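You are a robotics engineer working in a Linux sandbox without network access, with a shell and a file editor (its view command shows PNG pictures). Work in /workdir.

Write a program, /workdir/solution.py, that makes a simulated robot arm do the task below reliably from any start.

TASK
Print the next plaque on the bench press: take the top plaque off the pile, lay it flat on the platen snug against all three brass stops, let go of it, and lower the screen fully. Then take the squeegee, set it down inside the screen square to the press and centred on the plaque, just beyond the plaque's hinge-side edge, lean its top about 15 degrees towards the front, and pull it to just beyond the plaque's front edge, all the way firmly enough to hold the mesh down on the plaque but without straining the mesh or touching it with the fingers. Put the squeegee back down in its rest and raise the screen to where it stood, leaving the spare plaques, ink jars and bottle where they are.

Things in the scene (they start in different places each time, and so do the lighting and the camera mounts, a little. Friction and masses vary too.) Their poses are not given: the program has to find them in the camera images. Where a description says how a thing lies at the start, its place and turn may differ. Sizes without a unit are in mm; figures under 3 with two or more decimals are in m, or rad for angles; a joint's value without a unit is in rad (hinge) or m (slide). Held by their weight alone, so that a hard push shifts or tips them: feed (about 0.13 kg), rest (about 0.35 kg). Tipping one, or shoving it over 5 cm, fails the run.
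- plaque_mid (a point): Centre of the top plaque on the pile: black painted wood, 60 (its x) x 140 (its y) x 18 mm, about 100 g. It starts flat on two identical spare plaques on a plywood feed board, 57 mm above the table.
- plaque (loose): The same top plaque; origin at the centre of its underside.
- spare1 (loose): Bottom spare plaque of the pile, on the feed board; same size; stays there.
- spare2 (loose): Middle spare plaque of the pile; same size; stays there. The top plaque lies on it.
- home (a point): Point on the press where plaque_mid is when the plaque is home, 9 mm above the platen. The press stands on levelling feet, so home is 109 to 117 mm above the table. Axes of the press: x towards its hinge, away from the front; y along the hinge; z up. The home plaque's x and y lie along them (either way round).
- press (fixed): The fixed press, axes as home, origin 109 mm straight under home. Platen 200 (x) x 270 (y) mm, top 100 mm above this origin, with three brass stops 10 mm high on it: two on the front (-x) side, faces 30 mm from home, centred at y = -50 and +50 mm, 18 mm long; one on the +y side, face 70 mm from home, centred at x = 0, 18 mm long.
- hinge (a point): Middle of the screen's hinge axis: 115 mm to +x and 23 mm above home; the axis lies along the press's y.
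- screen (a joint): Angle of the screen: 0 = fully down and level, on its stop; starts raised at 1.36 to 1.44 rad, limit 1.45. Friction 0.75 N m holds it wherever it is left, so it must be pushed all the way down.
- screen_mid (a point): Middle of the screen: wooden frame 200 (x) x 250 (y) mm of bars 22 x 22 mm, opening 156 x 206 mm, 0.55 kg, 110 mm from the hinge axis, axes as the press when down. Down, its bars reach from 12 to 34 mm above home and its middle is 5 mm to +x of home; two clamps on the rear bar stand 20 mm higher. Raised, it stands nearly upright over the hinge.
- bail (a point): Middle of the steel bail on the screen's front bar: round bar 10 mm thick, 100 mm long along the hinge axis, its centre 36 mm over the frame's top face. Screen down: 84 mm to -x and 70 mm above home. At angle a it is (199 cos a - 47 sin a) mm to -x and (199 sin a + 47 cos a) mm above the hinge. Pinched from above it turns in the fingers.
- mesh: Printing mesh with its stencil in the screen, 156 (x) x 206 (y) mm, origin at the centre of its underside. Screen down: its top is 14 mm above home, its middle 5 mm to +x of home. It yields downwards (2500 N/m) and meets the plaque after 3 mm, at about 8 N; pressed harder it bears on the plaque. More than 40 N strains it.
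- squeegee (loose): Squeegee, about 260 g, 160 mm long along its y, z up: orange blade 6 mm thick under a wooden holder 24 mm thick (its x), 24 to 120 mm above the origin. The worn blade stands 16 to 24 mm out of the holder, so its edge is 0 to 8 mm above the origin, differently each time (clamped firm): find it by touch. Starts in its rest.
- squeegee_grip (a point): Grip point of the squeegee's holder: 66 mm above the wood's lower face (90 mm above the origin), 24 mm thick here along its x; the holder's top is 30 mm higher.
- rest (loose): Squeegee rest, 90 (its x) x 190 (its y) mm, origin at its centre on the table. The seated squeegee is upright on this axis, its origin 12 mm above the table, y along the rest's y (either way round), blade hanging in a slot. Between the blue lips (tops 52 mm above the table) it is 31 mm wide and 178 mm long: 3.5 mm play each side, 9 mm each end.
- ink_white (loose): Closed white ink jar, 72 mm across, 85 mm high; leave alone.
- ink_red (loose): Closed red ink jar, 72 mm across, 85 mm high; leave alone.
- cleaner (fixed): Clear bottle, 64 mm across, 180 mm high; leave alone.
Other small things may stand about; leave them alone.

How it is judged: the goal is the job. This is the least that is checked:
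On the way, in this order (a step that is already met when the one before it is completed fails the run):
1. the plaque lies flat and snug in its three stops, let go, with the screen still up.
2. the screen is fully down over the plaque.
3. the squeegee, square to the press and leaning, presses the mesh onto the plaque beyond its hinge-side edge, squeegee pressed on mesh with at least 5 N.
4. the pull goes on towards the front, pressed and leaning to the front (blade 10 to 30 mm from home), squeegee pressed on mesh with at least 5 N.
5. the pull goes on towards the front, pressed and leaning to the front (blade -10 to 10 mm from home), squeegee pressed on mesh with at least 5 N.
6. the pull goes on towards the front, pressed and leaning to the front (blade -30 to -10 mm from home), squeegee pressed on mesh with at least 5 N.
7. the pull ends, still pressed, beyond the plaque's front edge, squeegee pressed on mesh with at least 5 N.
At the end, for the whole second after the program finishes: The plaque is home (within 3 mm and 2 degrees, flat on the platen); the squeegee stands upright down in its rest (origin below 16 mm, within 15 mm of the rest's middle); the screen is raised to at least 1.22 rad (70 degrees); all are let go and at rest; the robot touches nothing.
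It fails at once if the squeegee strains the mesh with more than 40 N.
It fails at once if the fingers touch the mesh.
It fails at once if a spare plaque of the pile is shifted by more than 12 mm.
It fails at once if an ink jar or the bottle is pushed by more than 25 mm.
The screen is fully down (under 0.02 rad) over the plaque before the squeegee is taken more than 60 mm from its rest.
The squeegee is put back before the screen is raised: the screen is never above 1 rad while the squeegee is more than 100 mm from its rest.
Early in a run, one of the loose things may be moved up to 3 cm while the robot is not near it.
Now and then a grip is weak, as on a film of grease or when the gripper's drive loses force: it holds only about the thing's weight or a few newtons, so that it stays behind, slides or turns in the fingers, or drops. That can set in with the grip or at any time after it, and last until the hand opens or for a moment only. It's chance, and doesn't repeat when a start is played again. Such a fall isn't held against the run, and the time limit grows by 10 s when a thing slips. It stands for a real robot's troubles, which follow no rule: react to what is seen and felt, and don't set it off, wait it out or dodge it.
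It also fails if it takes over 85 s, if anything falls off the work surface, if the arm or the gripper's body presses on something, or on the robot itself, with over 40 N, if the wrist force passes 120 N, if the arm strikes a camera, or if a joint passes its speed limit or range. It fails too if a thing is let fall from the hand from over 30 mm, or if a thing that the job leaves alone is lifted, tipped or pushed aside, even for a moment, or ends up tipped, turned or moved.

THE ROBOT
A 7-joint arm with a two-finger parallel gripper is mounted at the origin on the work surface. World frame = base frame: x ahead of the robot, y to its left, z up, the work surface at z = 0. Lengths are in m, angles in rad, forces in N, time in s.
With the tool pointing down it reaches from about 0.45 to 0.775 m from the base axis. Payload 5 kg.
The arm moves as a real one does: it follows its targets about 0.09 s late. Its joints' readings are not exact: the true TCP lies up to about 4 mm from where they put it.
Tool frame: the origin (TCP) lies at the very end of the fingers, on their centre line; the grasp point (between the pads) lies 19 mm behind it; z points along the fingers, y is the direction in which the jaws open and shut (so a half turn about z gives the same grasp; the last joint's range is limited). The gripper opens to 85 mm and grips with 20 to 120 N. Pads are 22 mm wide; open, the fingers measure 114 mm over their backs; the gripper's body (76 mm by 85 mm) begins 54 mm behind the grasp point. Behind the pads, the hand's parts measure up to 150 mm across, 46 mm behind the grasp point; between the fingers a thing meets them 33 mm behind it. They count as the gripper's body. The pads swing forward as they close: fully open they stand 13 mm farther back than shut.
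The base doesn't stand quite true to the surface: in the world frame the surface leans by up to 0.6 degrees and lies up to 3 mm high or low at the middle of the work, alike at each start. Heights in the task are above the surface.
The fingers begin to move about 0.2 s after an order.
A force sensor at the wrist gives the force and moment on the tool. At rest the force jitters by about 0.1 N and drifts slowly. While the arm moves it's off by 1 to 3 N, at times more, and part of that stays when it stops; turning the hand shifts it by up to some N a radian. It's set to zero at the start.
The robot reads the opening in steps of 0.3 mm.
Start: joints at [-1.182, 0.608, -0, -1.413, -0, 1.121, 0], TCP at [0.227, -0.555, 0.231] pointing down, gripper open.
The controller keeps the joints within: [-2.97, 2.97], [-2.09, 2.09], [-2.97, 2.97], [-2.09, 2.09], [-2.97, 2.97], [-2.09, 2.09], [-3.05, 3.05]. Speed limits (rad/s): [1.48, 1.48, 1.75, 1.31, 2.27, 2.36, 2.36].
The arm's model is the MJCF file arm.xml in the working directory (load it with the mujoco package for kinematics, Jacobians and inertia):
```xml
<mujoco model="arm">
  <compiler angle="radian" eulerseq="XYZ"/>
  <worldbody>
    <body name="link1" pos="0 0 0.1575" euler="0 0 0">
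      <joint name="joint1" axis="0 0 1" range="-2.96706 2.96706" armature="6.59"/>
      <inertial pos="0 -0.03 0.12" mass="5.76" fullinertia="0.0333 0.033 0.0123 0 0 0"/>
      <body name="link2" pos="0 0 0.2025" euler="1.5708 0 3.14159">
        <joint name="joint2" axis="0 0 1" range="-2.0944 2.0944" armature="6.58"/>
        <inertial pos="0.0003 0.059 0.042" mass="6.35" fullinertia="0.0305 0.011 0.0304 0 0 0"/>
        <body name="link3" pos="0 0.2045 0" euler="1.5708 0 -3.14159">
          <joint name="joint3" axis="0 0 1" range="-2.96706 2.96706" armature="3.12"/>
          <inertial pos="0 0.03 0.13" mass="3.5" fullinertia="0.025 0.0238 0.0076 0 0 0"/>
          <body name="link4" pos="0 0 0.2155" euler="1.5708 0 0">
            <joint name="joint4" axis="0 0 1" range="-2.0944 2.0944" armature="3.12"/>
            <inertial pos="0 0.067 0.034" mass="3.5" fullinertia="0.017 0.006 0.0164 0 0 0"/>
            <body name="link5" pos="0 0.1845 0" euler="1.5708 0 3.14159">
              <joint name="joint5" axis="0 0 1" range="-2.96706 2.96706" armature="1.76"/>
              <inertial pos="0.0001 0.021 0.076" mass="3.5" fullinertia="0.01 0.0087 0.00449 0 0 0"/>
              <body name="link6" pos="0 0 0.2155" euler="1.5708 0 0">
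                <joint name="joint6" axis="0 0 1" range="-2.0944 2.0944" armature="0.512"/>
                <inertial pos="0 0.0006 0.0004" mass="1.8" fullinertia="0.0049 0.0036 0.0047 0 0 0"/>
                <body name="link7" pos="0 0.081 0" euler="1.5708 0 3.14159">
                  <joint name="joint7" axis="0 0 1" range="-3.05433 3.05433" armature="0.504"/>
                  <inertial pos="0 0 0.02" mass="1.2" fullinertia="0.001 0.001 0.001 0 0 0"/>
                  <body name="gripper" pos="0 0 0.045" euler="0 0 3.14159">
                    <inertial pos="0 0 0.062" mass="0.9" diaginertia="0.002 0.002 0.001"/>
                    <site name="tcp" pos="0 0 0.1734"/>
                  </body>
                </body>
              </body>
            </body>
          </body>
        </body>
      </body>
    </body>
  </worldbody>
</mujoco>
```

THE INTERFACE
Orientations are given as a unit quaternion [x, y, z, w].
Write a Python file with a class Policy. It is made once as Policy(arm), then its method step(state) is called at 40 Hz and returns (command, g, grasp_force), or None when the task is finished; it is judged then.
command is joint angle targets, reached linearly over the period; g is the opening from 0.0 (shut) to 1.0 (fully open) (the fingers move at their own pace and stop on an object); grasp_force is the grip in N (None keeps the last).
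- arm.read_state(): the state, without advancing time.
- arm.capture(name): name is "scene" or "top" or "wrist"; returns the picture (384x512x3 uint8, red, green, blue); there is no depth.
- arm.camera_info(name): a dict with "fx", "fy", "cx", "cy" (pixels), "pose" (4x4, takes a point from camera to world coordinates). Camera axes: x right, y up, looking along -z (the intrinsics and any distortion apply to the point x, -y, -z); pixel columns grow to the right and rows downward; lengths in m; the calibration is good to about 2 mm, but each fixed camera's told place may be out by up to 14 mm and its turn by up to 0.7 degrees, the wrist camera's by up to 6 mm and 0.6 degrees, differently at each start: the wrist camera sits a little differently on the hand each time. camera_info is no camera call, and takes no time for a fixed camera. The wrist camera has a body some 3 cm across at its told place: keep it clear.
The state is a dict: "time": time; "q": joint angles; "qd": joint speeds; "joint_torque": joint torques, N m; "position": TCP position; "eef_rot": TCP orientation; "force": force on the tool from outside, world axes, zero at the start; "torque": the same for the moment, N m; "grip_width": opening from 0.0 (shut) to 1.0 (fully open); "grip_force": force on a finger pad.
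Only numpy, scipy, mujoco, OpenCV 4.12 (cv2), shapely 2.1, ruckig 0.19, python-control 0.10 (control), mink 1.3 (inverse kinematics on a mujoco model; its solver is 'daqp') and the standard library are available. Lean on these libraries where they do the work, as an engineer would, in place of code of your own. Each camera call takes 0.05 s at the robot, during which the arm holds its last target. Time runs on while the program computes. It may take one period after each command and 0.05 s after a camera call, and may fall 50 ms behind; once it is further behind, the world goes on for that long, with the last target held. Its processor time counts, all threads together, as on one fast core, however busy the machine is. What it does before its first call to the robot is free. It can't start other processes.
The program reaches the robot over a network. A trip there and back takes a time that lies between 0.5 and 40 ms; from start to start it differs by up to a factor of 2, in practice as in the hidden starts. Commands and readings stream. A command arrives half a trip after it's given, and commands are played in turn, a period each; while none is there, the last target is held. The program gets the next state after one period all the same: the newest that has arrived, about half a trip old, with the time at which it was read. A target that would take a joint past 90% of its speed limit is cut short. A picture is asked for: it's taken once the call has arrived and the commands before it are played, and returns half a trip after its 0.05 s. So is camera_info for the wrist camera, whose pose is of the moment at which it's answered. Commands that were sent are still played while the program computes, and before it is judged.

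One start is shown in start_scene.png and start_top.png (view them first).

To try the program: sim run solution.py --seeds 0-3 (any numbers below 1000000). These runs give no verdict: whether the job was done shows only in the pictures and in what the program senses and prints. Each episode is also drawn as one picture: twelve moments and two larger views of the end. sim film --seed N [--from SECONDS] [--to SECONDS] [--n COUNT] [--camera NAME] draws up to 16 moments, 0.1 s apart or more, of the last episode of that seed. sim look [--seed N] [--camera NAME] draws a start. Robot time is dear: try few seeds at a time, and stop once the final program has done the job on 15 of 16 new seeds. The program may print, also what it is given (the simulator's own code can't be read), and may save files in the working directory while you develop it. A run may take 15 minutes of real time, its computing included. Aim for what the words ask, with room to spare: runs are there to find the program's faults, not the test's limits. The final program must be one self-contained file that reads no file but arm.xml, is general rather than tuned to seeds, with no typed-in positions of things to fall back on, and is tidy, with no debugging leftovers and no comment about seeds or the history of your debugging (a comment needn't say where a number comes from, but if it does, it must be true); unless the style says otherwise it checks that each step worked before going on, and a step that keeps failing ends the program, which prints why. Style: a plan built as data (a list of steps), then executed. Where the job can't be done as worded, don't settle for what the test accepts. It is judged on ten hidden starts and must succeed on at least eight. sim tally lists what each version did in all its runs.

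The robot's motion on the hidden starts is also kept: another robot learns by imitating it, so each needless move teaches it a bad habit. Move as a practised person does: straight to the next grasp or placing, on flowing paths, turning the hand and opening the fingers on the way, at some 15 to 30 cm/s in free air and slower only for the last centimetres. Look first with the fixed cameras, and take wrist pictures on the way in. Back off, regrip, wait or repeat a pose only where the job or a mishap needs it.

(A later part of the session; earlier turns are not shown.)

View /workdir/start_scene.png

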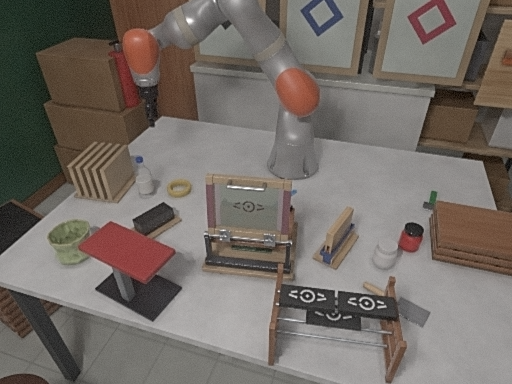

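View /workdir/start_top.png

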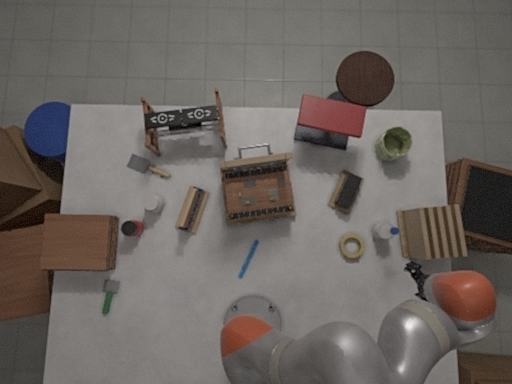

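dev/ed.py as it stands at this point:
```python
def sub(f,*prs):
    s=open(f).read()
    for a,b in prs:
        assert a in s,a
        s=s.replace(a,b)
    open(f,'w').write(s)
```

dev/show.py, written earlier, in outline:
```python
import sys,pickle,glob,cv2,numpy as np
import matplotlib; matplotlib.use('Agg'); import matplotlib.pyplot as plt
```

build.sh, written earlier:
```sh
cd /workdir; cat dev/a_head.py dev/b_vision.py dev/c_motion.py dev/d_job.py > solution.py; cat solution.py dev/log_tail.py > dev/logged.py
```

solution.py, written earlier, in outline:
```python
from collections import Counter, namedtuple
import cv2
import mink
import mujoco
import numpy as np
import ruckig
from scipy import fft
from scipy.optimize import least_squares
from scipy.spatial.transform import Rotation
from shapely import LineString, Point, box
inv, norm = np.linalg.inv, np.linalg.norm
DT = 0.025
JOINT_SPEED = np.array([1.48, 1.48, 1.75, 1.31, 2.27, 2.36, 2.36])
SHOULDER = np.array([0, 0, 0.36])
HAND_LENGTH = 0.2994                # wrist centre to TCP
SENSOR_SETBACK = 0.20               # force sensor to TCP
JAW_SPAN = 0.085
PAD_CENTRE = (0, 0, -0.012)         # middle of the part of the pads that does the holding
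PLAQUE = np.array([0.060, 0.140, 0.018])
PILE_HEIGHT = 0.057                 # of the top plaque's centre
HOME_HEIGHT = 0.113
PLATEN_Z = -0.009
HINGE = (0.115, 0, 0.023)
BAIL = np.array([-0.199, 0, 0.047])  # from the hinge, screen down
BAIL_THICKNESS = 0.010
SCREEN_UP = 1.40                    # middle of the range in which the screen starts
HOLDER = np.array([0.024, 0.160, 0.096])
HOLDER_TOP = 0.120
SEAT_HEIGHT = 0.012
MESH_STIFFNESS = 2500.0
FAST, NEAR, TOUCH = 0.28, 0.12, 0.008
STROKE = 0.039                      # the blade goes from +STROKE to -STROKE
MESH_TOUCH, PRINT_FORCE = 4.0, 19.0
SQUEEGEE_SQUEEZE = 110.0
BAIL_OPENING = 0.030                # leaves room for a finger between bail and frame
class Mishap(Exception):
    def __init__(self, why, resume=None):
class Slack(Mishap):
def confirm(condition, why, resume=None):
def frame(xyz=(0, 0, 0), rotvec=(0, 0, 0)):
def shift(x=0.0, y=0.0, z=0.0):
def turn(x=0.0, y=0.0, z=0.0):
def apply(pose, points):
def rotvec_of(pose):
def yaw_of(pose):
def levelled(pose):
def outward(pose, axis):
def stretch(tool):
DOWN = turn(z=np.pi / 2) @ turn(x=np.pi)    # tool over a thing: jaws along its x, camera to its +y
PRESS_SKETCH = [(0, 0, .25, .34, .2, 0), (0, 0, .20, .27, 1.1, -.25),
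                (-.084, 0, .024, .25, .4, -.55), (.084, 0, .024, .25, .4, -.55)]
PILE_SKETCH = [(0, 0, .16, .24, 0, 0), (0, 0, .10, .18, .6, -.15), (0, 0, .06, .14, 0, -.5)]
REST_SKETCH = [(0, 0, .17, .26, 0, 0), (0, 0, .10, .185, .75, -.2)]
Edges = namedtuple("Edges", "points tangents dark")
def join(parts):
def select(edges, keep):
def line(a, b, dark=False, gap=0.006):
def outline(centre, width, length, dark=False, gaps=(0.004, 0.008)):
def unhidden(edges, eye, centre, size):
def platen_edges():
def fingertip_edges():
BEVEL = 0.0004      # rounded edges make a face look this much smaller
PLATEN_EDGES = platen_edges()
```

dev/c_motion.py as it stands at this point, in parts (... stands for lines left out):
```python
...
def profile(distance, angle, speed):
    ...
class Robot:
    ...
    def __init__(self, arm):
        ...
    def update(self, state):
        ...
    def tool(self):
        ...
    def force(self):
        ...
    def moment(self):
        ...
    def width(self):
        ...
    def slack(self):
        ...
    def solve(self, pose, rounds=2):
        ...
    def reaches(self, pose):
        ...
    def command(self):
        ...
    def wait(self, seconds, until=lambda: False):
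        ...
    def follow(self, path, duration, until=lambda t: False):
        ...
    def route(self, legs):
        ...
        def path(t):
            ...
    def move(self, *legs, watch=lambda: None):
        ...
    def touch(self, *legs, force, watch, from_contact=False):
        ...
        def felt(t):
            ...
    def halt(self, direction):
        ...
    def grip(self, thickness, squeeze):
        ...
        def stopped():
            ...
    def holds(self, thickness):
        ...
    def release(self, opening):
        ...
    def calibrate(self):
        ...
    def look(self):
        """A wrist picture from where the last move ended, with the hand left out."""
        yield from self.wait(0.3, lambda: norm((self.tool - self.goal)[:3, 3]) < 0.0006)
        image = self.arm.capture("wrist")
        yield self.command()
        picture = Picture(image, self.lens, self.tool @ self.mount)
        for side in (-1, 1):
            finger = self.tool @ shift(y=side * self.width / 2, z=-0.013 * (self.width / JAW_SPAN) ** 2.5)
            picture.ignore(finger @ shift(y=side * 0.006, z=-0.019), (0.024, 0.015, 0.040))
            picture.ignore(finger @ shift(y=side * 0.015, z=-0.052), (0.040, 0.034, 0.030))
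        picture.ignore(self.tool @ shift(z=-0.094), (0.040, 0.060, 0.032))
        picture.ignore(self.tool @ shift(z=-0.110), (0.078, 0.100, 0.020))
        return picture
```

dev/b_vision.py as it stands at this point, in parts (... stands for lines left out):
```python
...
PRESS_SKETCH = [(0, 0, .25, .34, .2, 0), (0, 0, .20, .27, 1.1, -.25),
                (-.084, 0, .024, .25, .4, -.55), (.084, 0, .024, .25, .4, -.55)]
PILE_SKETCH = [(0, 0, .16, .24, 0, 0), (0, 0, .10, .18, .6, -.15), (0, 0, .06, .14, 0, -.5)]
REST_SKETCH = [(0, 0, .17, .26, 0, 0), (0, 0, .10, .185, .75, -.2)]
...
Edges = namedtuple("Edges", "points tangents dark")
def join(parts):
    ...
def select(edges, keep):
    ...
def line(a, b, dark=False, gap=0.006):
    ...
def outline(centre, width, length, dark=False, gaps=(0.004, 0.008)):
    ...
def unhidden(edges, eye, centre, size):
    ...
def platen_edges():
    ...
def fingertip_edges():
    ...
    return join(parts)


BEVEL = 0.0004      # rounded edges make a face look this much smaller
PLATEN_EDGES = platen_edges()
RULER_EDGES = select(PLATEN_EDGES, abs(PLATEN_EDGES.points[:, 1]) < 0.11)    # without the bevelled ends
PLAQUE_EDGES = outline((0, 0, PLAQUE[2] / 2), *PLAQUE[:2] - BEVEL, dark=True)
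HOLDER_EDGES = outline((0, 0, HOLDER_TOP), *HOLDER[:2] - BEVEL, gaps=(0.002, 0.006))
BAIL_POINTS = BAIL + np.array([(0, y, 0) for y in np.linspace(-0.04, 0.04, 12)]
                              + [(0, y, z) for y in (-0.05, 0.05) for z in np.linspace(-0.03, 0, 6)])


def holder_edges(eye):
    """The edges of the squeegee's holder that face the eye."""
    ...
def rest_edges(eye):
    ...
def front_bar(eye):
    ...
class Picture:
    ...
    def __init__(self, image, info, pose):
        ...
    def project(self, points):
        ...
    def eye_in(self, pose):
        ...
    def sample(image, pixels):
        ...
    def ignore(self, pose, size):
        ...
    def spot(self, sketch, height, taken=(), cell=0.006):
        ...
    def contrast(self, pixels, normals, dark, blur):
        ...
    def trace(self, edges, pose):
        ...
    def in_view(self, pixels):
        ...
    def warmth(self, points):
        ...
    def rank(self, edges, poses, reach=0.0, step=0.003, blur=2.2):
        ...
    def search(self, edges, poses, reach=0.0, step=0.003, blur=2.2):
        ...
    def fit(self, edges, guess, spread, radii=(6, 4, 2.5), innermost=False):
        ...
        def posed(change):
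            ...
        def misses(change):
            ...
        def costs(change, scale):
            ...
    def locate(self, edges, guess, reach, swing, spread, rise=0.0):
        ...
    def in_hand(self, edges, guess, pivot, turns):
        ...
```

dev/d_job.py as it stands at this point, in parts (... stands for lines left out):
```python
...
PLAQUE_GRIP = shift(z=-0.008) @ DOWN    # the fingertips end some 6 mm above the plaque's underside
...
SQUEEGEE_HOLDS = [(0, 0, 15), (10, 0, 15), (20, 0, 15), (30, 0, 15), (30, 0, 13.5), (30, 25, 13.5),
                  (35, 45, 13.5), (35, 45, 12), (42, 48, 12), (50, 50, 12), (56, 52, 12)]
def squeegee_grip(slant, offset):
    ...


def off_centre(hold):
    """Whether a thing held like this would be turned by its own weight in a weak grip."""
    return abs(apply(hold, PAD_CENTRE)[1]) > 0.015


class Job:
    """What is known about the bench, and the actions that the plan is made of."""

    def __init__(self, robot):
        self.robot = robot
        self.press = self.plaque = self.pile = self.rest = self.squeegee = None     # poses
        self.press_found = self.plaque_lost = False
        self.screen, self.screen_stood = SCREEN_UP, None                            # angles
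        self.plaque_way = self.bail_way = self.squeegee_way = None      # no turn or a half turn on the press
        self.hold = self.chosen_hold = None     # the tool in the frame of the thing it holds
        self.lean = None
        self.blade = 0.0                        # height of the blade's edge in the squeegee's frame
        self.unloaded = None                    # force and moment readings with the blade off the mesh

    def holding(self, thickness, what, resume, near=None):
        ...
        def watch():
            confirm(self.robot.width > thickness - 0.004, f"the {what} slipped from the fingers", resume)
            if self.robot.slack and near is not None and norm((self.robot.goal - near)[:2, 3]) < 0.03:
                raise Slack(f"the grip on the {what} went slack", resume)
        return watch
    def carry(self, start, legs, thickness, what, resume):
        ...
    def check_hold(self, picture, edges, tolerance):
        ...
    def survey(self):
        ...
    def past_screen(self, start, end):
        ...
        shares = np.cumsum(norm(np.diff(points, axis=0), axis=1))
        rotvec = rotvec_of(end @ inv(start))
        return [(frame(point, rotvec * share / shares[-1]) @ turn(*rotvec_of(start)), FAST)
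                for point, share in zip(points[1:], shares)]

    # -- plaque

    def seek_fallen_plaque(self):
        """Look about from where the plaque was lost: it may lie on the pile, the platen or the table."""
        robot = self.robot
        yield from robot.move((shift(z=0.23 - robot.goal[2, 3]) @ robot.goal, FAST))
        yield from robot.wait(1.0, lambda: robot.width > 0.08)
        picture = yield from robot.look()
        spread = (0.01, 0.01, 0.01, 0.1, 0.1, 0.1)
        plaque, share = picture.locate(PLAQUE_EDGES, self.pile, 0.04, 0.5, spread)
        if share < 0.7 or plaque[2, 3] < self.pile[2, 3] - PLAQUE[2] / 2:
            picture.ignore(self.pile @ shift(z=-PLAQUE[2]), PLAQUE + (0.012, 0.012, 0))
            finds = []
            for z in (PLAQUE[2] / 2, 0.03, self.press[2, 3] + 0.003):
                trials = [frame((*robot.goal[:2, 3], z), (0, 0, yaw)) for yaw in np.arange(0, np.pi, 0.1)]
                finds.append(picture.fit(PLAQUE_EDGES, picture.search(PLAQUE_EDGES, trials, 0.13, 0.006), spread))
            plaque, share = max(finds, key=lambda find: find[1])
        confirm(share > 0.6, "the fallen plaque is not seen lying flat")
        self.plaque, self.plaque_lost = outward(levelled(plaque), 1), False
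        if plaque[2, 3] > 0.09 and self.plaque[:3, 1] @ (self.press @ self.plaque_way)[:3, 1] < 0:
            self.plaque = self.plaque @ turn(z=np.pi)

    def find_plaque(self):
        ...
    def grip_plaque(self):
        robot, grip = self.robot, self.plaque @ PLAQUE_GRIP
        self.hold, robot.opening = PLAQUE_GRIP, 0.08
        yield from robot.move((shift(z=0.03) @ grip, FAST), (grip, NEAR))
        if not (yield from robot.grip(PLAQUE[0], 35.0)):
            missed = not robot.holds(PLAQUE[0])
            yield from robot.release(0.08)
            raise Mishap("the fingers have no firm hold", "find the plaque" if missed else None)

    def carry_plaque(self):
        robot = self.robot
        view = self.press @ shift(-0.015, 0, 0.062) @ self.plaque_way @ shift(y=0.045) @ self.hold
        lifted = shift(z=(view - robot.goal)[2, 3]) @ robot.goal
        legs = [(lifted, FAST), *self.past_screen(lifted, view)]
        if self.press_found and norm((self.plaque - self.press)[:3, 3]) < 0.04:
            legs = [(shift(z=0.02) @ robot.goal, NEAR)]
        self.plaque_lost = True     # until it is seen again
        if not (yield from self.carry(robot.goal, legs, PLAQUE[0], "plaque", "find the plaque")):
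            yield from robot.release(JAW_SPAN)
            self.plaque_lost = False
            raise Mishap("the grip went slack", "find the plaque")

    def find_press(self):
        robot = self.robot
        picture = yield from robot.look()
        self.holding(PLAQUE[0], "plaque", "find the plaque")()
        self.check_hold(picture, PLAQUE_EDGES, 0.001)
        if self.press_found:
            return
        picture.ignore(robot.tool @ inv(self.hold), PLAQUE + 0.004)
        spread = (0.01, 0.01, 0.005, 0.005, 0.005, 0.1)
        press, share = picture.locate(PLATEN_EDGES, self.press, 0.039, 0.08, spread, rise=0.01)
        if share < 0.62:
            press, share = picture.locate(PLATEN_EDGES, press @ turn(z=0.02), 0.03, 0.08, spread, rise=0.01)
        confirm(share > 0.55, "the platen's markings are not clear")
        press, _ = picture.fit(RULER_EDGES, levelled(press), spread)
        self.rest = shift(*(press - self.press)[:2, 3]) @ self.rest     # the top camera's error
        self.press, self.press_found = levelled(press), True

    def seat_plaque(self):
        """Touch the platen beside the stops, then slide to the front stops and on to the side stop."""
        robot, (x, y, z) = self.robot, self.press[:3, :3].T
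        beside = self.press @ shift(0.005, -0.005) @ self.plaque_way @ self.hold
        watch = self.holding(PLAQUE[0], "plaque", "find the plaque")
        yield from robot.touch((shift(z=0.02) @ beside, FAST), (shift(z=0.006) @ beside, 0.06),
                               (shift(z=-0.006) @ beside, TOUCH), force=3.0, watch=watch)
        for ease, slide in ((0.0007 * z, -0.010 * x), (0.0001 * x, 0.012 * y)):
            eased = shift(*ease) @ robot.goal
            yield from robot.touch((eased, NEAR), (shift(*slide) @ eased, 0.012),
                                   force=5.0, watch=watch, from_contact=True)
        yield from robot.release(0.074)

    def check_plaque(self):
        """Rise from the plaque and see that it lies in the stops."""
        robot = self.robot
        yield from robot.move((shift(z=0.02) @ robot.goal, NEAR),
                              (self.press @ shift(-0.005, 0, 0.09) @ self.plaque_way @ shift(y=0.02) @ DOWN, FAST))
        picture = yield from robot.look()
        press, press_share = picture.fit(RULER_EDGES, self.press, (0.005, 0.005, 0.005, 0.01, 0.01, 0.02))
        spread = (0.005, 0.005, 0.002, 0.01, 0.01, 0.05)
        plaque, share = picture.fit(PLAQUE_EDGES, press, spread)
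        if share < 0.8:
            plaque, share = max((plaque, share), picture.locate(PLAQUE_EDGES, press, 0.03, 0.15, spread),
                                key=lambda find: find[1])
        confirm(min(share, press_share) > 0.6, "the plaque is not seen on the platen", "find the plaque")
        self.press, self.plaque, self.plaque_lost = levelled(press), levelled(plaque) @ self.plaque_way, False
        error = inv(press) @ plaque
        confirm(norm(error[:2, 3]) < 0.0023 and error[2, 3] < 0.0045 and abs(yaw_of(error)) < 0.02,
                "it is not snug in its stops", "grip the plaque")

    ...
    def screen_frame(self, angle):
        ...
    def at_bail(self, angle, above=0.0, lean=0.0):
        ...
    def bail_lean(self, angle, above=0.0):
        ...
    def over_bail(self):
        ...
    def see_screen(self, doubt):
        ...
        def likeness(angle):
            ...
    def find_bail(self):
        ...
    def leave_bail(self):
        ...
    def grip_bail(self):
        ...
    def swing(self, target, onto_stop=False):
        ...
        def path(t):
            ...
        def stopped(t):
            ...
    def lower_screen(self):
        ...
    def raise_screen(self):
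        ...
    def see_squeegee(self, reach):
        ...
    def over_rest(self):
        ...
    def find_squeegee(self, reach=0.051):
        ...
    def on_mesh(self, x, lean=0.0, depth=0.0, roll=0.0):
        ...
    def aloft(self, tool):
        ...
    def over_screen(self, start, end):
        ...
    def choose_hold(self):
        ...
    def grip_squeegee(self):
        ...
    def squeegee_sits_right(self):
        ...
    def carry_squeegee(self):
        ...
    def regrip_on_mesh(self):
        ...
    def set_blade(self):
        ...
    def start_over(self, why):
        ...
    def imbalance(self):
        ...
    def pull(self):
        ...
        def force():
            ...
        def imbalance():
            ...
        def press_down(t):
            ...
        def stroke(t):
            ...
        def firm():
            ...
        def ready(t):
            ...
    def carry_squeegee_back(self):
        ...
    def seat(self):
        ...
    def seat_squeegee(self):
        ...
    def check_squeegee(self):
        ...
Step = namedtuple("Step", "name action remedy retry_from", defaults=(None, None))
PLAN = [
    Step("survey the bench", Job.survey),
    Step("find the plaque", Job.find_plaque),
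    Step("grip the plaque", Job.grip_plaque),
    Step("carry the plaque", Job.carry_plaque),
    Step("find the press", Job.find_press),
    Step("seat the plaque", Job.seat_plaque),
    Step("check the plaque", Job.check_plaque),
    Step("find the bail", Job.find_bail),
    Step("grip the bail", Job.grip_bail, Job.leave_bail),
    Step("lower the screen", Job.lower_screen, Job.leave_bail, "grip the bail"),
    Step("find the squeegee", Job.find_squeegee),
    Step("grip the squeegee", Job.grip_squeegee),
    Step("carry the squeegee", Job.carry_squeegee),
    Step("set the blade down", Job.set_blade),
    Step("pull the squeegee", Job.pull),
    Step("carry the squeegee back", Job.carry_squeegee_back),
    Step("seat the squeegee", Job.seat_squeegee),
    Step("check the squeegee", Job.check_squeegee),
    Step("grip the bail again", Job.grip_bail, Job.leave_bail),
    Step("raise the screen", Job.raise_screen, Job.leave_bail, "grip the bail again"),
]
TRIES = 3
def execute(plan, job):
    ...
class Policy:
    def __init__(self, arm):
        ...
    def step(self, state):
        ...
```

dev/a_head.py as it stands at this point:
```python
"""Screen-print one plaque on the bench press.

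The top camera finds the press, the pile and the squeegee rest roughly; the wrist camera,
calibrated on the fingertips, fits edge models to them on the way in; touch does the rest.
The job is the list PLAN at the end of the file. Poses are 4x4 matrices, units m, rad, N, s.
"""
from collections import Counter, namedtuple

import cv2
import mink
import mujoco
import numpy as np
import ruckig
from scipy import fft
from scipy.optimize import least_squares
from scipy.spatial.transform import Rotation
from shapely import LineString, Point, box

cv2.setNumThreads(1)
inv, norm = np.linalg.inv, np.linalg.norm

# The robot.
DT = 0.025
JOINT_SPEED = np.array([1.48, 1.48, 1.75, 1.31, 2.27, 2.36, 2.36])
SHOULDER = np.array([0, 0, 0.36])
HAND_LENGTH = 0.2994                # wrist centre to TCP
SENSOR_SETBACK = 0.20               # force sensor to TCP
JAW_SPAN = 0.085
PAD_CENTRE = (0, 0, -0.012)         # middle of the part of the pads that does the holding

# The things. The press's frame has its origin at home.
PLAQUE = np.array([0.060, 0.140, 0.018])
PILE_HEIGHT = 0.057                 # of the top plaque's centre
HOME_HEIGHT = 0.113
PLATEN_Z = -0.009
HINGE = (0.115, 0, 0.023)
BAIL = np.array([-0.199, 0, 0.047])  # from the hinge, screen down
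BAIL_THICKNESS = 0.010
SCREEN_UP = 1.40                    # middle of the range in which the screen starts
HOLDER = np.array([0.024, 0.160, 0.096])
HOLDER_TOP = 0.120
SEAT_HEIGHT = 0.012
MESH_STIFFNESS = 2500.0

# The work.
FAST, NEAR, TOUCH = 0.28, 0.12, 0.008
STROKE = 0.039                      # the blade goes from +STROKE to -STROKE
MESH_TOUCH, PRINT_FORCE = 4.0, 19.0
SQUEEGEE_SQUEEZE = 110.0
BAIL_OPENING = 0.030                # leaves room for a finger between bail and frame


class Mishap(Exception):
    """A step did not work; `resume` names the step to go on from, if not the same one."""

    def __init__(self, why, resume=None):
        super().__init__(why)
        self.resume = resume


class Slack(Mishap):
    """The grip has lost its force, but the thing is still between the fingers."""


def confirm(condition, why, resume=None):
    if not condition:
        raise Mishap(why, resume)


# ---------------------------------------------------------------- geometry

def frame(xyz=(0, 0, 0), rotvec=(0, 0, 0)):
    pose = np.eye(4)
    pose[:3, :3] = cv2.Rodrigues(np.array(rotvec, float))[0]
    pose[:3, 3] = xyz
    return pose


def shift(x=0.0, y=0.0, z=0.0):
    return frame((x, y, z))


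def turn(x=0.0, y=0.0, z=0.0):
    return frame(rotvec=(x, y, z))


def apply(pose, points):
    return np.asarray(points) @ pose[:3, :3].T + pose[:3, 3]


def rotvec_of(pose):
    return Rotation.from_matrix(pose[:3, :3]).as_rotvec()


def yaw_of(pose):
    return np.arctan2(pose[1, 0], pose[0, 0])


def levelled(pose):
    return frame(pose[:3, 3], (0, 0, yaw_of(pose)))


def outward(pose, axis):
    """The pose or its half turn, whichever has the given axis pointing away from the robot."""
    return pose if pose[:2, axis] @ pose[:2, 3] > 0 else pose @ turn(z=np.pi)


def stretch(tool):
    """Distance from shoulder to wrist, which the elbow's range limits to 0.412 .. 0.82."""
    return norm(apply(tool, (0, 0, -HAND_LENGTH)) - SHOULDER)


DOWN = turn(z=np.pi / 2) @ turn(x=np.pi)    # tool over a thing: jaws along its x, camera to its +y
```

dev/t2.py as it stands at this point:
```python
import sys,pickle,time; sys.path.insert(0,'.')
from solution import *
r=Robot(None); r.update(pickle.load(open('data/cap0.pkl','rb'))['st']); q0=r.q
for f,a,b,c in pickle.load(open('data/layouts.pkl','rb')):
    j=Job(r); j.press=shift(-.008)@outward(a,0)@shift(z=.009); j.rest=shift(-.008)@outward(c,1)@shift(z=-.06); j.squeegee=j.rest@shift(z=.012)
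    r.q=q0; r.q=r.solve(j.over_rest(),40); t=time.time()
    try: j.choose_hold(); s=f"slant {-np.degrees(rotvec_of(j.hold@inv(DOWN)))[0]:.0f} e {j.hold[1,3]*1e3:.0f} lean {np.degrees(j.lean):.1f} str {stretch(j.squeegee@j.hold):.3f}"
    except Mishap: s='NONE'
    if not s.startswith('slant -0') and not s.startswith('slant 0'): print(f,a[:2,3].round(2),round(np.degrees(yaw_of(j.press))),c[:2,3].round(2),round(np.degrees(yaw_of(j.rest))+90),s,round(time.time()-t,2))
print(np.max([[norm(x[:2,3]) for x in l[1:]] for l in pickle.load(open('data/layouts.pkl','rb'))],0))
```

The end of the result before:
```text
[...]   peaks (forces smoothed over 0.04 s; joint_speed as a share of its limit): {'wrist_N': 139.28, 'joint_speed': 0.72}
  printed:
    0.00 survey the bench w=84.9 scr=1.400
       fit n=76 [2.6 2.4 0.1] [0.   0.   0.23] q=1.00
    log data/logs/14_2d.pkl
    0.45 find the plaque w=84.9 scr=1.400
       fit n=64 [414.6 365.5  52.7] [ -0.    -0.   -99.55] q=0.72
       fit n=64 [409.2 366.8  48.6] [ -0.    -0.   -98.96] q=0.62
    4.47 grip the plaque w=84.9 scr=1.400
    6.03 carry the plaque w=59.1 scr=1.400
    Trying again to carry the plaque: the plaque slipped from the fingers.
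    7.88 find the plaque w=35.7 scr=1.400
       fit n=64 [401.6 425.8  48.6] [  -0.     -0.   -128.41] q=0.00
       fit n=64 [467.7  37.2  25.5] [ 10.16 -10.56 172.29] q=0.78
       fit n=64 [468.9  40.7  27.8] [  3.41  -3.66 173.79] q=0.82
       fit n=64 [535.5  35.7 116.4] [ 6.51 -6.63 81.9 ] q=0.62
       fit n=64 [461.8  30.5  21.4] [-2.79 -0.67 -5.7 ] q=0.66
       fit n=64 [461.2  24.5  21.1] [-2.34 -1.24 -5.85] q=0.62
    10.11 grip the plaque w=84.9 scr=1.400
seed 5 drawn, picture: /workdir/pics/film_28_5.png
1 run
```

```bash
cd /workdir; python dev/show.py 13; cp pics/w.png pics/w3.png; python dev/show.py 14; python -c "
import cv2,numpy as np
cv2.imwrite('pics/w.png',np.vstack([cv2.imread('pics/w3.png'),cv2.imread('pics/w.png')]))"
```

View /workdir/pics/w.png

View /workdir/pics/film_28_5.png

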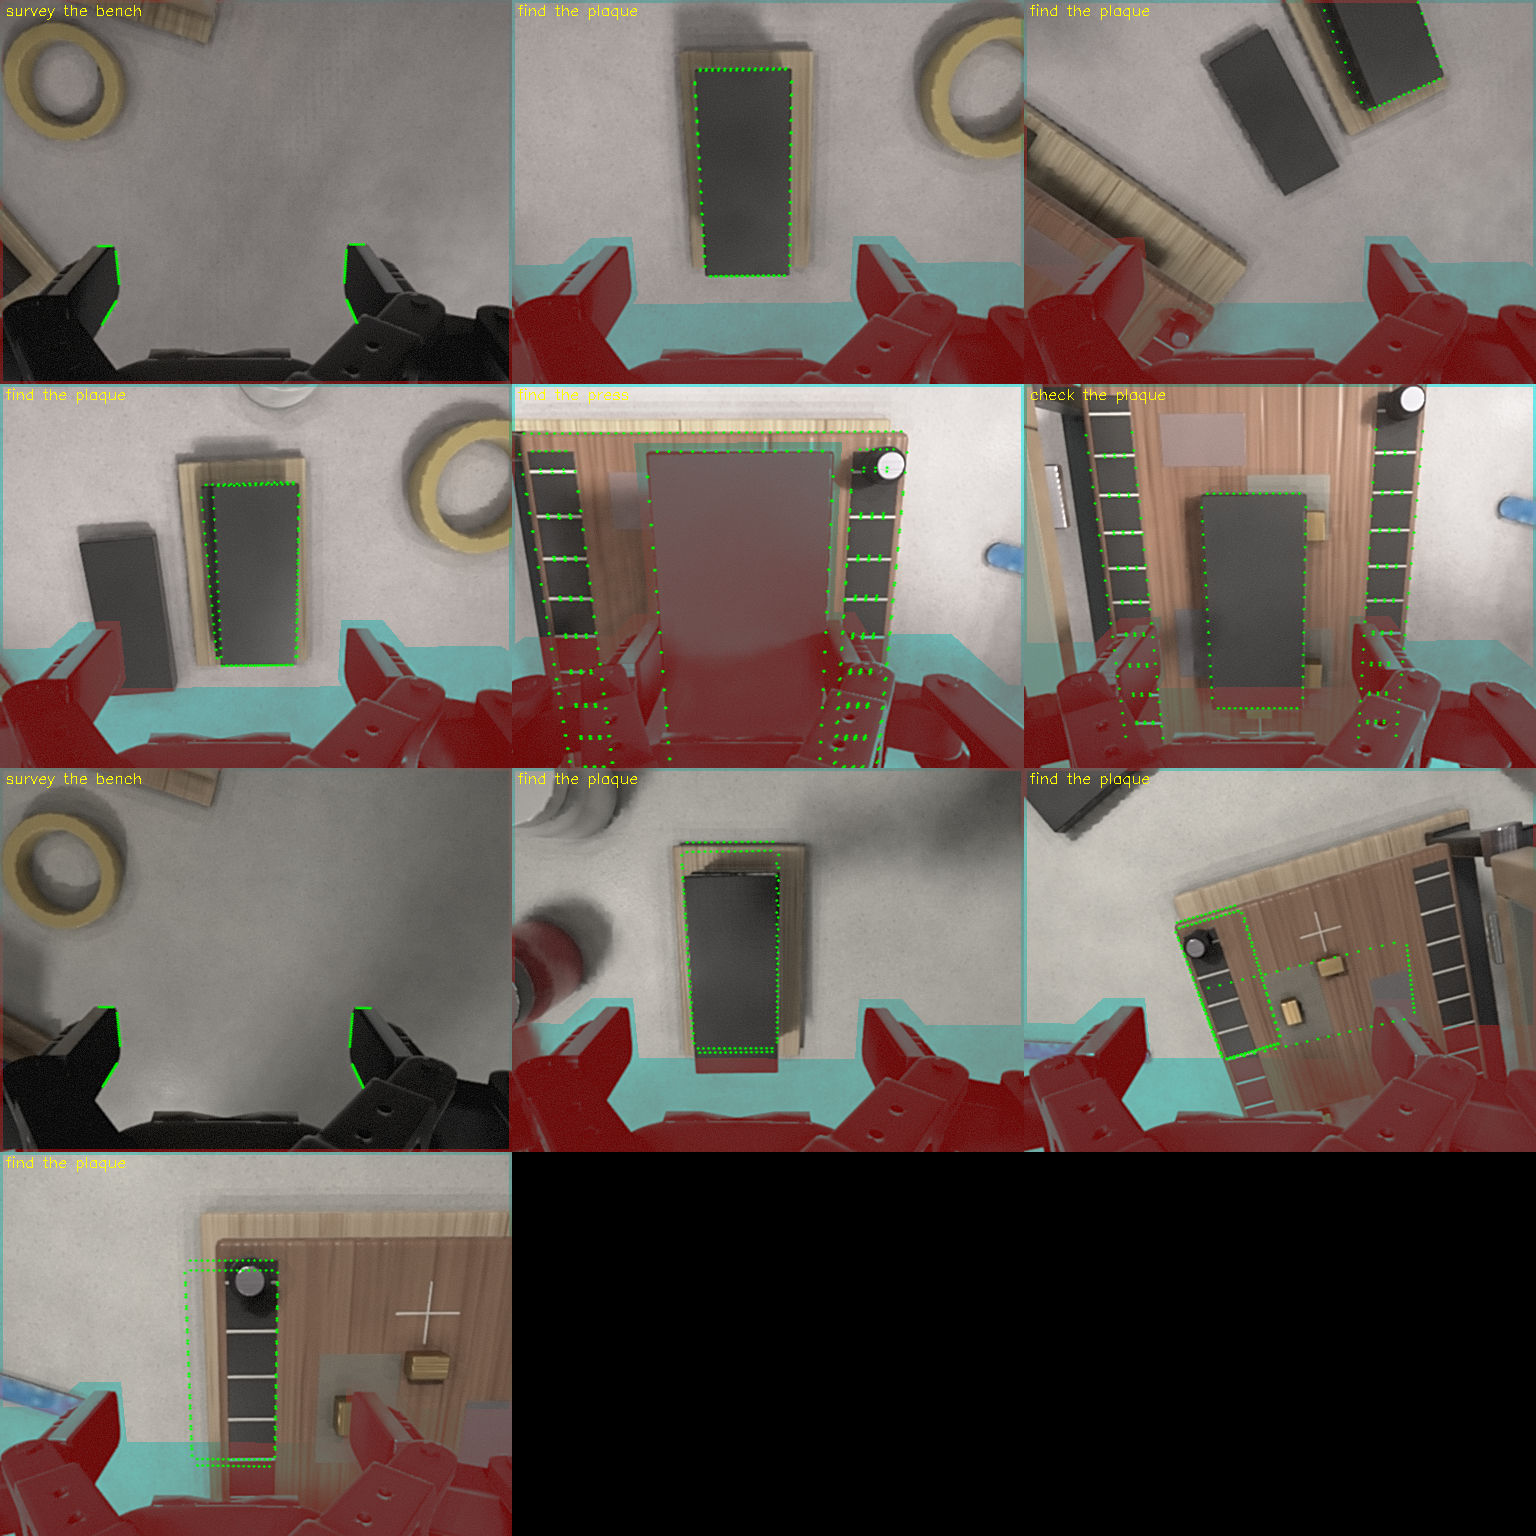

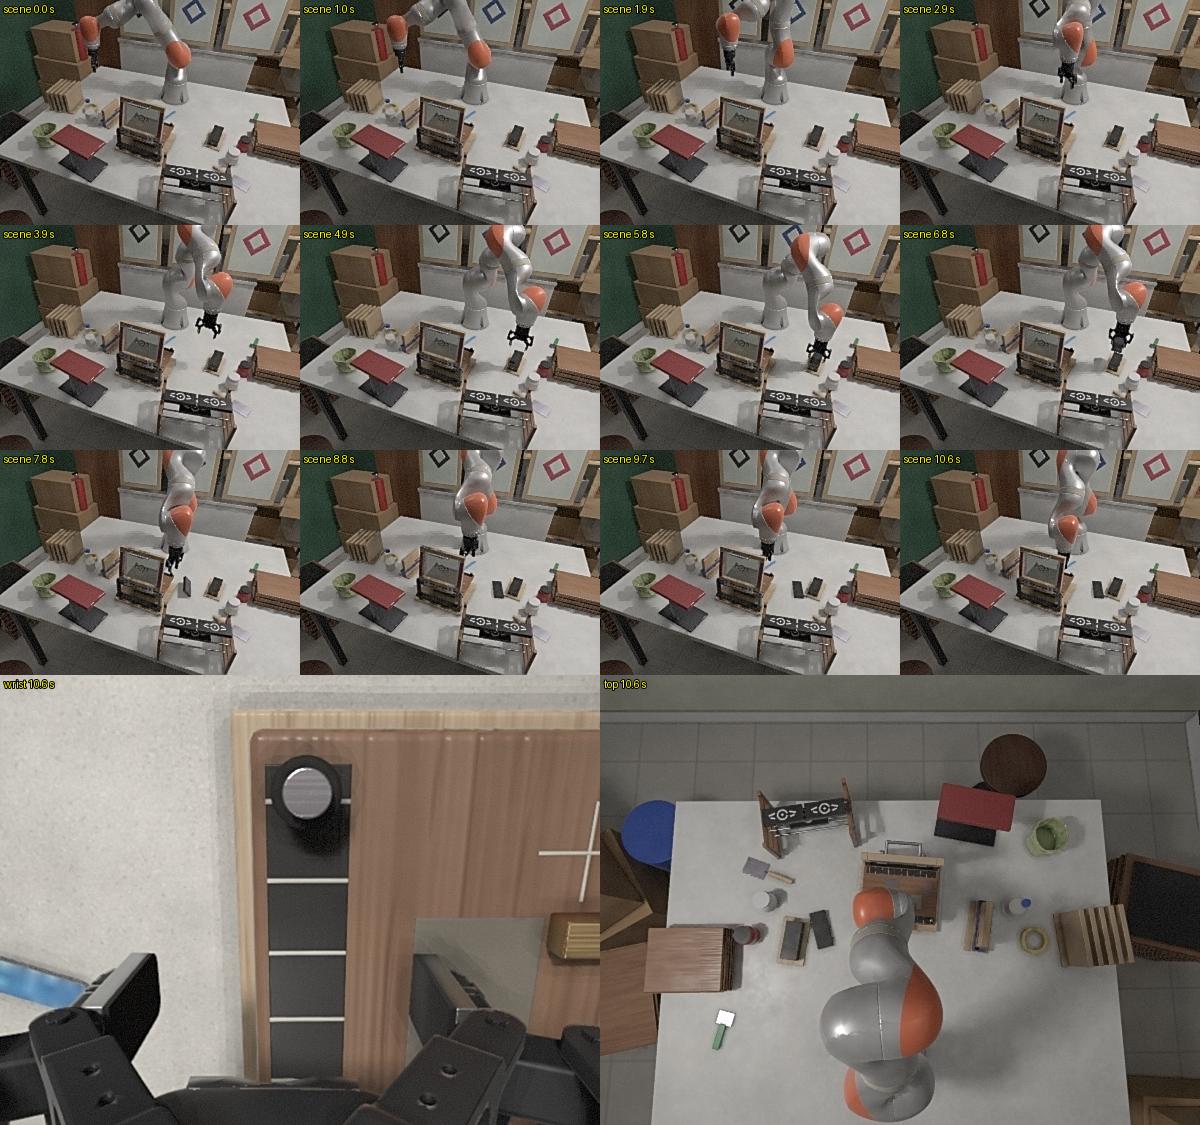

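```bash
cd /workdir; python - <<'E'
import sys; sys.path.insert(0,'dev')
from ed import sub
sub('dev/c_motion.py',("""        picture.ignore(self.tool @ shift(z=-0.094), (0.040, 0.060, 0.032))
        picture.ignore(self.tool @ shift(z=-0.110), (0.078, 0.100, 0.020))
""","""        picture.ignore(self.tool @ shift(z=-0.085), (0.029, 0.080, 0.020))
"""))
sub('dev/b_vision.py',("HOLDER_EDGES = out","PLAQUE_FACE = join([outline((0, 0, PLAQUE[2] / 2), *PLAQUE[:2] - inset) for inset in (0.014, 0.04)])\nHOLDER_EDGES = out"))
s=open('dev/d_job.py').read()
a=s.index("    def seek_fallen_plaque"); b=s.index("    def find_press")
s=s[:a]+'''    def is_spare(self, plaque):
        offset = (plaque - self.pile)[:3, 3]
        return norm(offset[:2]) < 0.02 and offset[2] < -PLAQUE[2] / 2

    def seek_fallen_plaque(self):
        """Look down on where the plaque was last held: it may lie on the table, the pile or the platen."""
        robot = self.robot
        x, y = self.last_held[:2, 3]
        view = shift(z=0.25 - self.last_held[2, 3]) @ self.last_held @ shift(x=0.01)
        self.last_held = shift(*0.4 * (self.pile - view)[:2, 3]) @ view      # where to look next, if need be
        yield from robot.move((view, FAST))
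        picture = yield from robot.look()
        finds = []
        for z in (PLAQUE[2] / 2, self.pile[2, 3], self.press[2, 3]):
            trials = [frame((x, y, z), (0, 0, yaw)) for yaw in np.arange(0, np.pi, 0.1)]
            for _, guess in picture.rank(PLAQUE_EDGES, trials, 0.13, 0.006)[:8]:
                finds.append(fit_plaque(picture, guess, tilt=0.05))
        plaque, score = max(finds, key=lambda find: find[1] - self.is_spare(find[0]))
        confirm(score > 0.45 and not self.is_spare(plaque), "the fallen plaque is not seen lying flat")
        self.plaque = outward(levelled(plaque), 1)
        if plaque[2, 3] > 0.09 and self.plaque[:3, 1] @ (self.press @ self.plaque_way)[:3, 1] < 0:
            self.plaque = self.plaque @ turn(z=np.pi)

    def find_plaque(self):
        robot, untouched = self.robot, self.hold is None
        robot.opening = JAW_SPAN
        if self.plaque is None:
            yield from self.seek_fallen_plaque()
        view = self.plaque @ shift(y=0.012, z=max(0.11, 0.16 - self.plaque[2, 3])) @ DOWN
        yield from robot.move(*self.past_screen(robot.goal, view))
        picture = yield from robot.look()
        trials = [self.plaque @ turn(z=angle) for angle in np.arange(-6, 7) * 0.04]
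        guess = picture.search(PLAQUE_EDGES, trials, 0.057 if untouched else 0.015)
        plaque, score = fit_plaque(picture, guess, tilt=0 if untouched else 0.05)
        if score > 0.1:
            self.plaque = levelled(plaque)
        if untouched:
            self.pile = self.plaque
        elif self.is_spare(plaque):
            self.plaque = None
        confirm(score > 0.35 and self.plaque is not None, "the plaque's outline is not clear")

    def grip_plaque(self):
        robot, grip = self.robot, self.plaque @ PLAQUE_GRIP
        speed = NEAR if self.hold is None else 0.05
        self.hold, robot.opening = PLAQUE_GRIP, PLAQUE_OPENING
        yield from robot.move((shift(z=0.03) @ grip, FAST), (grip, speed))
        if not (yield from robot.grip(PLAQUE[0], 35.0)):
            missed = not robot.holds(PLAQUE[0])
            yield from robot.release(PLAQUE_OPENING)
            raise Mishap("the fingers have no firm hold", "find the plaque" if missed else None)

    def carry_plaque(self):
        robot, origin = self.robot, self.plaque
        view = self.press @ shift(-0.015, 0, 0.062) @ self.plaque_way @ shift(y=0.045) @ self.hold
        lifted = shift(z=(view - robot.goal)[2, 3]) @ robot.goal
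        legs = [(lifted, FAST), *self.past_screen(lifted, view)]
        if self.press_found and norm((origin - self.press)[:3, 3]) < 0.04:
            legs = [(shift(z=0.02) @ robot.goal, NEAR)]
        self.plaque = None
        if not (yield from self.carry(robot.goal, legs, PLAQUE[0], "plaque", "find the plaque")):
            yield from robot.release(JAW_SPAN)
            self.plaque = origin
            raise Mishap("the grip went slack", "find the plaque")

'''+s[b:]
open('dev/d_job.py','w').write(s)
sub('dev/d_job.py',("class Job:",'''def fit_plaque(picture, guess, tilt):
    """Fit a plaque's top face, inside whatever sticks out below it. The score, up to 1, is high
    for a whole outline round a plain, colourless face."""
    spread = (0.005, 0.005, 0.008, tilt, tilt, 0.05)
    pose, _ = picture.fit(PLAQUE_EDGES, guess, np.multiply(spread, (1, 1, 1, 0, 0, 1)))
    pose, share = picture.fit(PLAQUE_EDGES, pose, spread, (12, 8, 4, 2.5), innermost=True)
    in_view = picture.in_view(picture.trace(PLAQUE_EDGES, pose)[0]).mean()
    pattern = picture.rank(PLAQUE_FACE, [pose])[0][0]
    colour = abs(picture.warmth(apply(pose, PLAQUE_FACE.points))).sum() / len(PLAQUE_FACE.points)
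    return pose, share * in_view - 1.5 * pattern - colour


class Job:'''),("self.press_found = self.plaque_lost = False","self.press_found = False\n        self.last_held = None                   # the tool's pose when it last had something in its fingers"),
("""slipped from the fingers", resume)
""","""slipped from the fingers", resume)
            if self.robot.state["grip_force"] > 0.5:
                self.last_held = self.robot.tool
"""),("self.press, self.plaque, self.plaque_lost = levelled(press), levelled(plaque) @ self.plaque_way, False","self.press, self.plaque = levelled(press), levelled(plaque) @ self.plaque_way"),("release(0.074)","release(PLAQUE_OPENING)"),
("self.hold, robot.opening = PLAQUE_GRIP, PLAQUE_OPENING","self.hold, self.last_held, robot.opening = PLAQUE_GRIP, grip, PLAQUE_OPENING"))
sub('dev/a_head.py',("BAIL_OPENING","PLAQUE_OPENING = 0.076\nBAIL_OPENING"))
E
cat >> dev/log_tail.py <<'E'
_fp=fit_plaque
def fit_plaque(*a,**k):
    r=_fp(*a,**k)
    if r[1]>.2 or k['tilt']==0: print('   plaque',_f(r[0]),round(r[1],2))
    return r
E
sh dev/build.sh
cat > dev/t9.py <<'E'
import sys,pickle,time; sys.path[:0]=['.','dev']
from solution import *
from show import load
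info=pickle.load(open('data/cap0.pkl','rb'))['wrist'][1]
for n in range(2,15):
  last=None
  for name,im,pose,clear,e,g,p,q,uv,tool in load(str(n))['pics']:
    if name=='find the plaque' and (n==14 or not np.array_equal(im,last)):
        last=im;P=Picture(im,info,pose); r,s=fit_plaque(P,P.search(PLAQUE_EDGES,[levelled(p)],.02),0); print(n,(r[:3,3]*1e3).round(1),round(s,2))
E
python dev/t9.py
for p in "4 0.97" "5 0.6" "6 0.3"; do set -- $p; (cat dev/logged.py dev/drop_tail.py; echo "YDROP=$2") > dev/drop.py; sim run dev/drop.py --seeds $1 | grep -v '  fit'; done
```

```text
2 [ 500.1 -323.4   52.8] 0.86
3 [ 529.5 -300.2   52.5] 0.67
4 [ 459.  -325.3   52.1] 0.79
5 [431.6 374.4  50.3] 0.78
6 [ 529.6 -300.3   52.5] 0.66
7 [469.1 358.4  52.9] 0.61
8 [544.7 274.4  49.6] 0.71
9 [468.9 358.4  52.6] 0.63
10 [ 556.  -335.6   52.8] 0.82
11 [510.3 254.1  51.5] 0.83
12 [459.  355.8  51.6] 0.72
13 [ 453.2 -372.    52.6] 0.79
13 [ 455.1 -374.7   77. ] 0.27
13 [ 461.8 -384.    65.5] 0.57
14 [393.7 369.1  50.5] 0.75
14 [393.7 369.2  50.5] 0.76
14 [398.4 453.9  48.6] 0.0
14 [467.6  32.7  10. ] 0.26
14 [467.6  32.7  10. ] 0.26
14 [535.1  15.4 109.4] 0.1
14 [461.6  26.8  16.6] 0.14
14 [461.6  26.8  16.5] 0.12
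seed 4: ran (17.42 s, 1.26 s of it while the program computed)
  peaks (forces smoothed over 0.04 s; joint_speed as a share of its limit): {'wrist_N': 11.54, 'joint_speed': 0.73}
  printed:
    0.00 survey the bench w=84.9 scr=1.400
    log data/logs/15_55.pkl
    0.38 find the plaque w=84.9 scr=1.400
       plaque [ 453.2 -372.    52.6] [  -0.     -0.   -124.65] 0.77
    2.00 grip the plaque w=84.9 scr=1.400
    3.48 carry the plaque w=58.8 scr=1.400
    Trying again to carry the plaque: the plaque slipped from the fingers.
    4.72 find the plaque w=30.7 scr=1.400
       plaque [ 476.9 -263.4    8.2] [ 0.17 -0.72 58.04] 0.89
       plaque [ 476.9 -263.4    8.2] [ 0.18 -0.7  58.05] 0.89
       plaque [ 476.9 -263.4    8.2] [ 0.17 -0.7  58.05] 0.89
       plaque [ 476.9 -263.4    8.2] [ 0.17 -0.7  58.05] 0.89
       plaque [ 476.9 -263.4    8.2] [ 0.17 -0.71 58.04] 0.89
       plaque [ 476.9 -263.5    8.2] [ 0.22 -0.5  58.2 ] 0.89
       plaque [ 476.8 -263.2    7.5] [ 0.7  -0.48 58.35] 0.89
       plaque [ 446.1 -376.9   35.9] [-1.18  0.06 52.69] 0.86
       plaque [ 477.  -264.8   11.8] [-1.8  -0.76 57.77] 0.88
       plaque [ 477.  -264.8   11.7] [-1.77 -0.76 57.78] 0.88
       plaque [ 446.  -376.9   34.9] [-0.66  0.66 52.61] 0.88
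       plaque [ 447.  -376.5   39.1] [-3.66 -0.87 53.82] 0.8
       plaque [ 446.  -376.9   35.2] [-0.71  0.26 52.53] 0.87
       plaque [ 454.5 -432.2   43.1] [ -1.27  -7.26 143.44] 0.24
       plaque [ 446.2 -376.9   36.2] [-1.34  0.   52.9 ] 0.86
       plaque [ 458.6 -383.7   74.3] [-2.57  3.12 56.56] 0.35
       plaque [ 468.8 -382.8   90.4] [ 6.13 -1.16 51.32] 0.26
       plaque [ 468.3 -383.    89.3] [ 6.69 -3.85 51.24] 0.26
       plaque [ 468.9 -382.8   91.3] [ 4.36 -0.87 51.76] 0.28
       plaque [ 459.2 -380.    70.7] [-3.75  0.21 53.45] 0.56
       plaque [ 452.9 -323.8   84.1] [  3.1    2.39 149.23] 0.24
       plaque [ 481.  -343.5   88.8] [ -1.61   1.34 147.76] 0.32
       plaque [ 475.4 -263.4    5.3] [   0.17    0.4  -121.94] 0.84
    7.70 grip the plaque w=84.9 scr=1.400
    9.65 carry the plaque w=58.8 scr=1.400
    11.80 find the press w=58.8 scr=1.400
    11.92 seat the plaque w=58.8 scr=1.400
       touch True t=13.69 in press [ 5.  -3.3 -6.2] F=[0.  1.4 1.9]
       touch True t=14.39 in press [-0.8 -3.3 -5.5] F=[ 5.5 -0.7 -1.4]
       touch True t=14.82 in press [-0.7 -0.6 -5.5] F=[-0.1 -5.4 -0.2]
    15.12 check the plaque w=69.4 scr=1.400
    The plaque is printed.
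seed 4 drawn, picture: /workdir/pics/film_29_4.png
1 run
seed 5: stopped at 11.56 s: the force at the wrist passed 120 N (11.56 s, 1.07 s of it while the program computed)
  peaks (forces smoothed over 0.04 s; joint_speed as a share of its limit): {'wrist_N': 162.18, 'joint_speed': 0.72}
  printed:
    0.00 survey the bench w=84.9 scr=1.400
    log data/logs/16_ac.pkl
    0.39 find the plaque w=84.9 scr=1.400
       plaque [393.7 369.1  50.5] [ -0.    -0.   -98.78] 0.75
    4.42 grip the plaque w=84.9 scr=1.400
    5.94 carry the plaque w=58.8 scr=1.400
    Trying again to carry the plaque: the plaque slipped from the fingers.
    7.79 find the plaque w=35.7 scr=1.400
       plaque [450.4 172.    5.6] [ -0.16  -0.36 100.24] 0.79
       plaque [450.4 172.    5.6] [ -0.15  -0.35 100.25] 0.79
       plaque [450.5 172.    5.9] [ -0.38  -0.47 100.27] 0.79
       plaque [450.5 172.    6. ] [ -0.42  -0.52 100.23] 0.79
       plaque [450.7 172.    6.8] [ -0.81  -0.87 100.06] 0.77
       plaque [450.5 172.    6.1] [ -0.57  -0.61 100.31] 0.77
       plaque [451.  172.    8.7] [-1.64 -1.72 99.85] 0.72
       plaque [450.3 171.8   4.8] [ -0.31   0.28 100.42] 0.79
       plaque [456.3 173.7  34.2] [ -9.76 -10.22  99.94] 0.61
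       plaque [456.3 173.7  34.2] [ -9.75 -10.24  99.95] 0.61
       plaque [456.3 173.7  34.3] [ -9.78 -10.25  99.96] 0.63
       plaque [456.4 173.7  34.6] [ -9.8  -10.28  99.99] 0.69
       plaque [456.  173.6  32.3] [-9.03 -9.76 99.57] 0.68
       plaque [491.1 182.9 101.1] [ 5.25 -2.09 99.97] 0.23
       plaque [473.8 179.5  60.4] [ 7.05 -3.75 99.93] 0.4
       plaque [451.4 171.3   3.2] [ -1.4    0.75 -79.78] 0.87
    10.79 grip the plaque w=84.9 scr=1.400
seed 5 drawn, picture: /workdir/pics/film_30_5.png
1 run
seed 6: ran (18.03 s, 1.13 s of it while the program computed)
  peaks (forces smoothed over 0.04 s; joint_speed as a share of its limit): {'wrist_N': 21.79, 'joint_speed': 0.72}
  printed:
    0.00 survey the bench w=84.9 scr=1.400
    log data/logs/17_f0.pkl
    0.32 find the plaque w=84.9 scr=1.400
       plaque [418.9 375.7  50.4] [ -0.    -0.   -90.19] 0.7
    4.33 grip the plaque w=84.9 scr=1.400
    5.83 carry the plaque w=58.8 scr=1.400
    Trying again to carry the plaque: the plaque slipped from the fingers.
    7.93 find the plaque w=49.5 scr=1.400
       plaque [502.7   4.3   7.5] [ 2.85 -3.77 84.24] 0.32
       plaque [502.7   4.4   7.7] [ 2.96 -3.76 84.17] 0.32
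       plaque [467.   55.4  12.9] [ -9.59   7.42 177.55] 0.22
       plaque [466.8  55.1  12.1] [-5.31 -6.84 -1.65] 0.24
       plaque [503.3   5.    9.2] [ 5.07 -3.64 82.75] 0.3
       plaque [502.8   4.6   8. ] [ 2.75 -3.9  84.36] 0.32
       plaque [549.1 104.5 111.3] [  6.67  -6.07 167.01] 0.84
       plaque [549.1 104.6 111.5] [  6.8   -6.24 167.01] 0.84
       plaque [549.1 104.5 111.3] [  6.81  -6.1  167.01] 0.84
       plaque [549.1 104.5 111.4] [  6.76  -6.15 167.07] 0.85
       plaque [549.1 104.8 112.1] [  4.55   4.88 -12.65] 0.85
       plaque [540.7 115.6 108.5] [ 1.18  1.8  86.61] 0.21
       plaque [550.2 104.9 111.2] [  3.83   4.51 -12.64] 0.9
    10.39 grip the plaque w=84.9 scr=1.400
    12.19 carry the plaque w=59.7 scr=1.400
    13.07 find the press w=59.4 scr=1.400
    13.15 seat the plaque w=59.4 scr=1.400
       touch True t=14.25 in press [ 5.1 -5.4 -5.6] F=[-1.4  0.1  4.4]
       touch True t=14.72 in press [ 2.1 -5.4 -4.7] F=[ 5.6 -1.6  2.9]
       touch True t=15.43 in press [ 2.4  0.4 -4.8] F=[-0.3 -6.1  2.9]
    15.72 check the plaque w=69.9 scr=1.400
    The plaque is printed.
seed 6 drawn, picture: /workdir/pics/film_31_6.png
1 run
```

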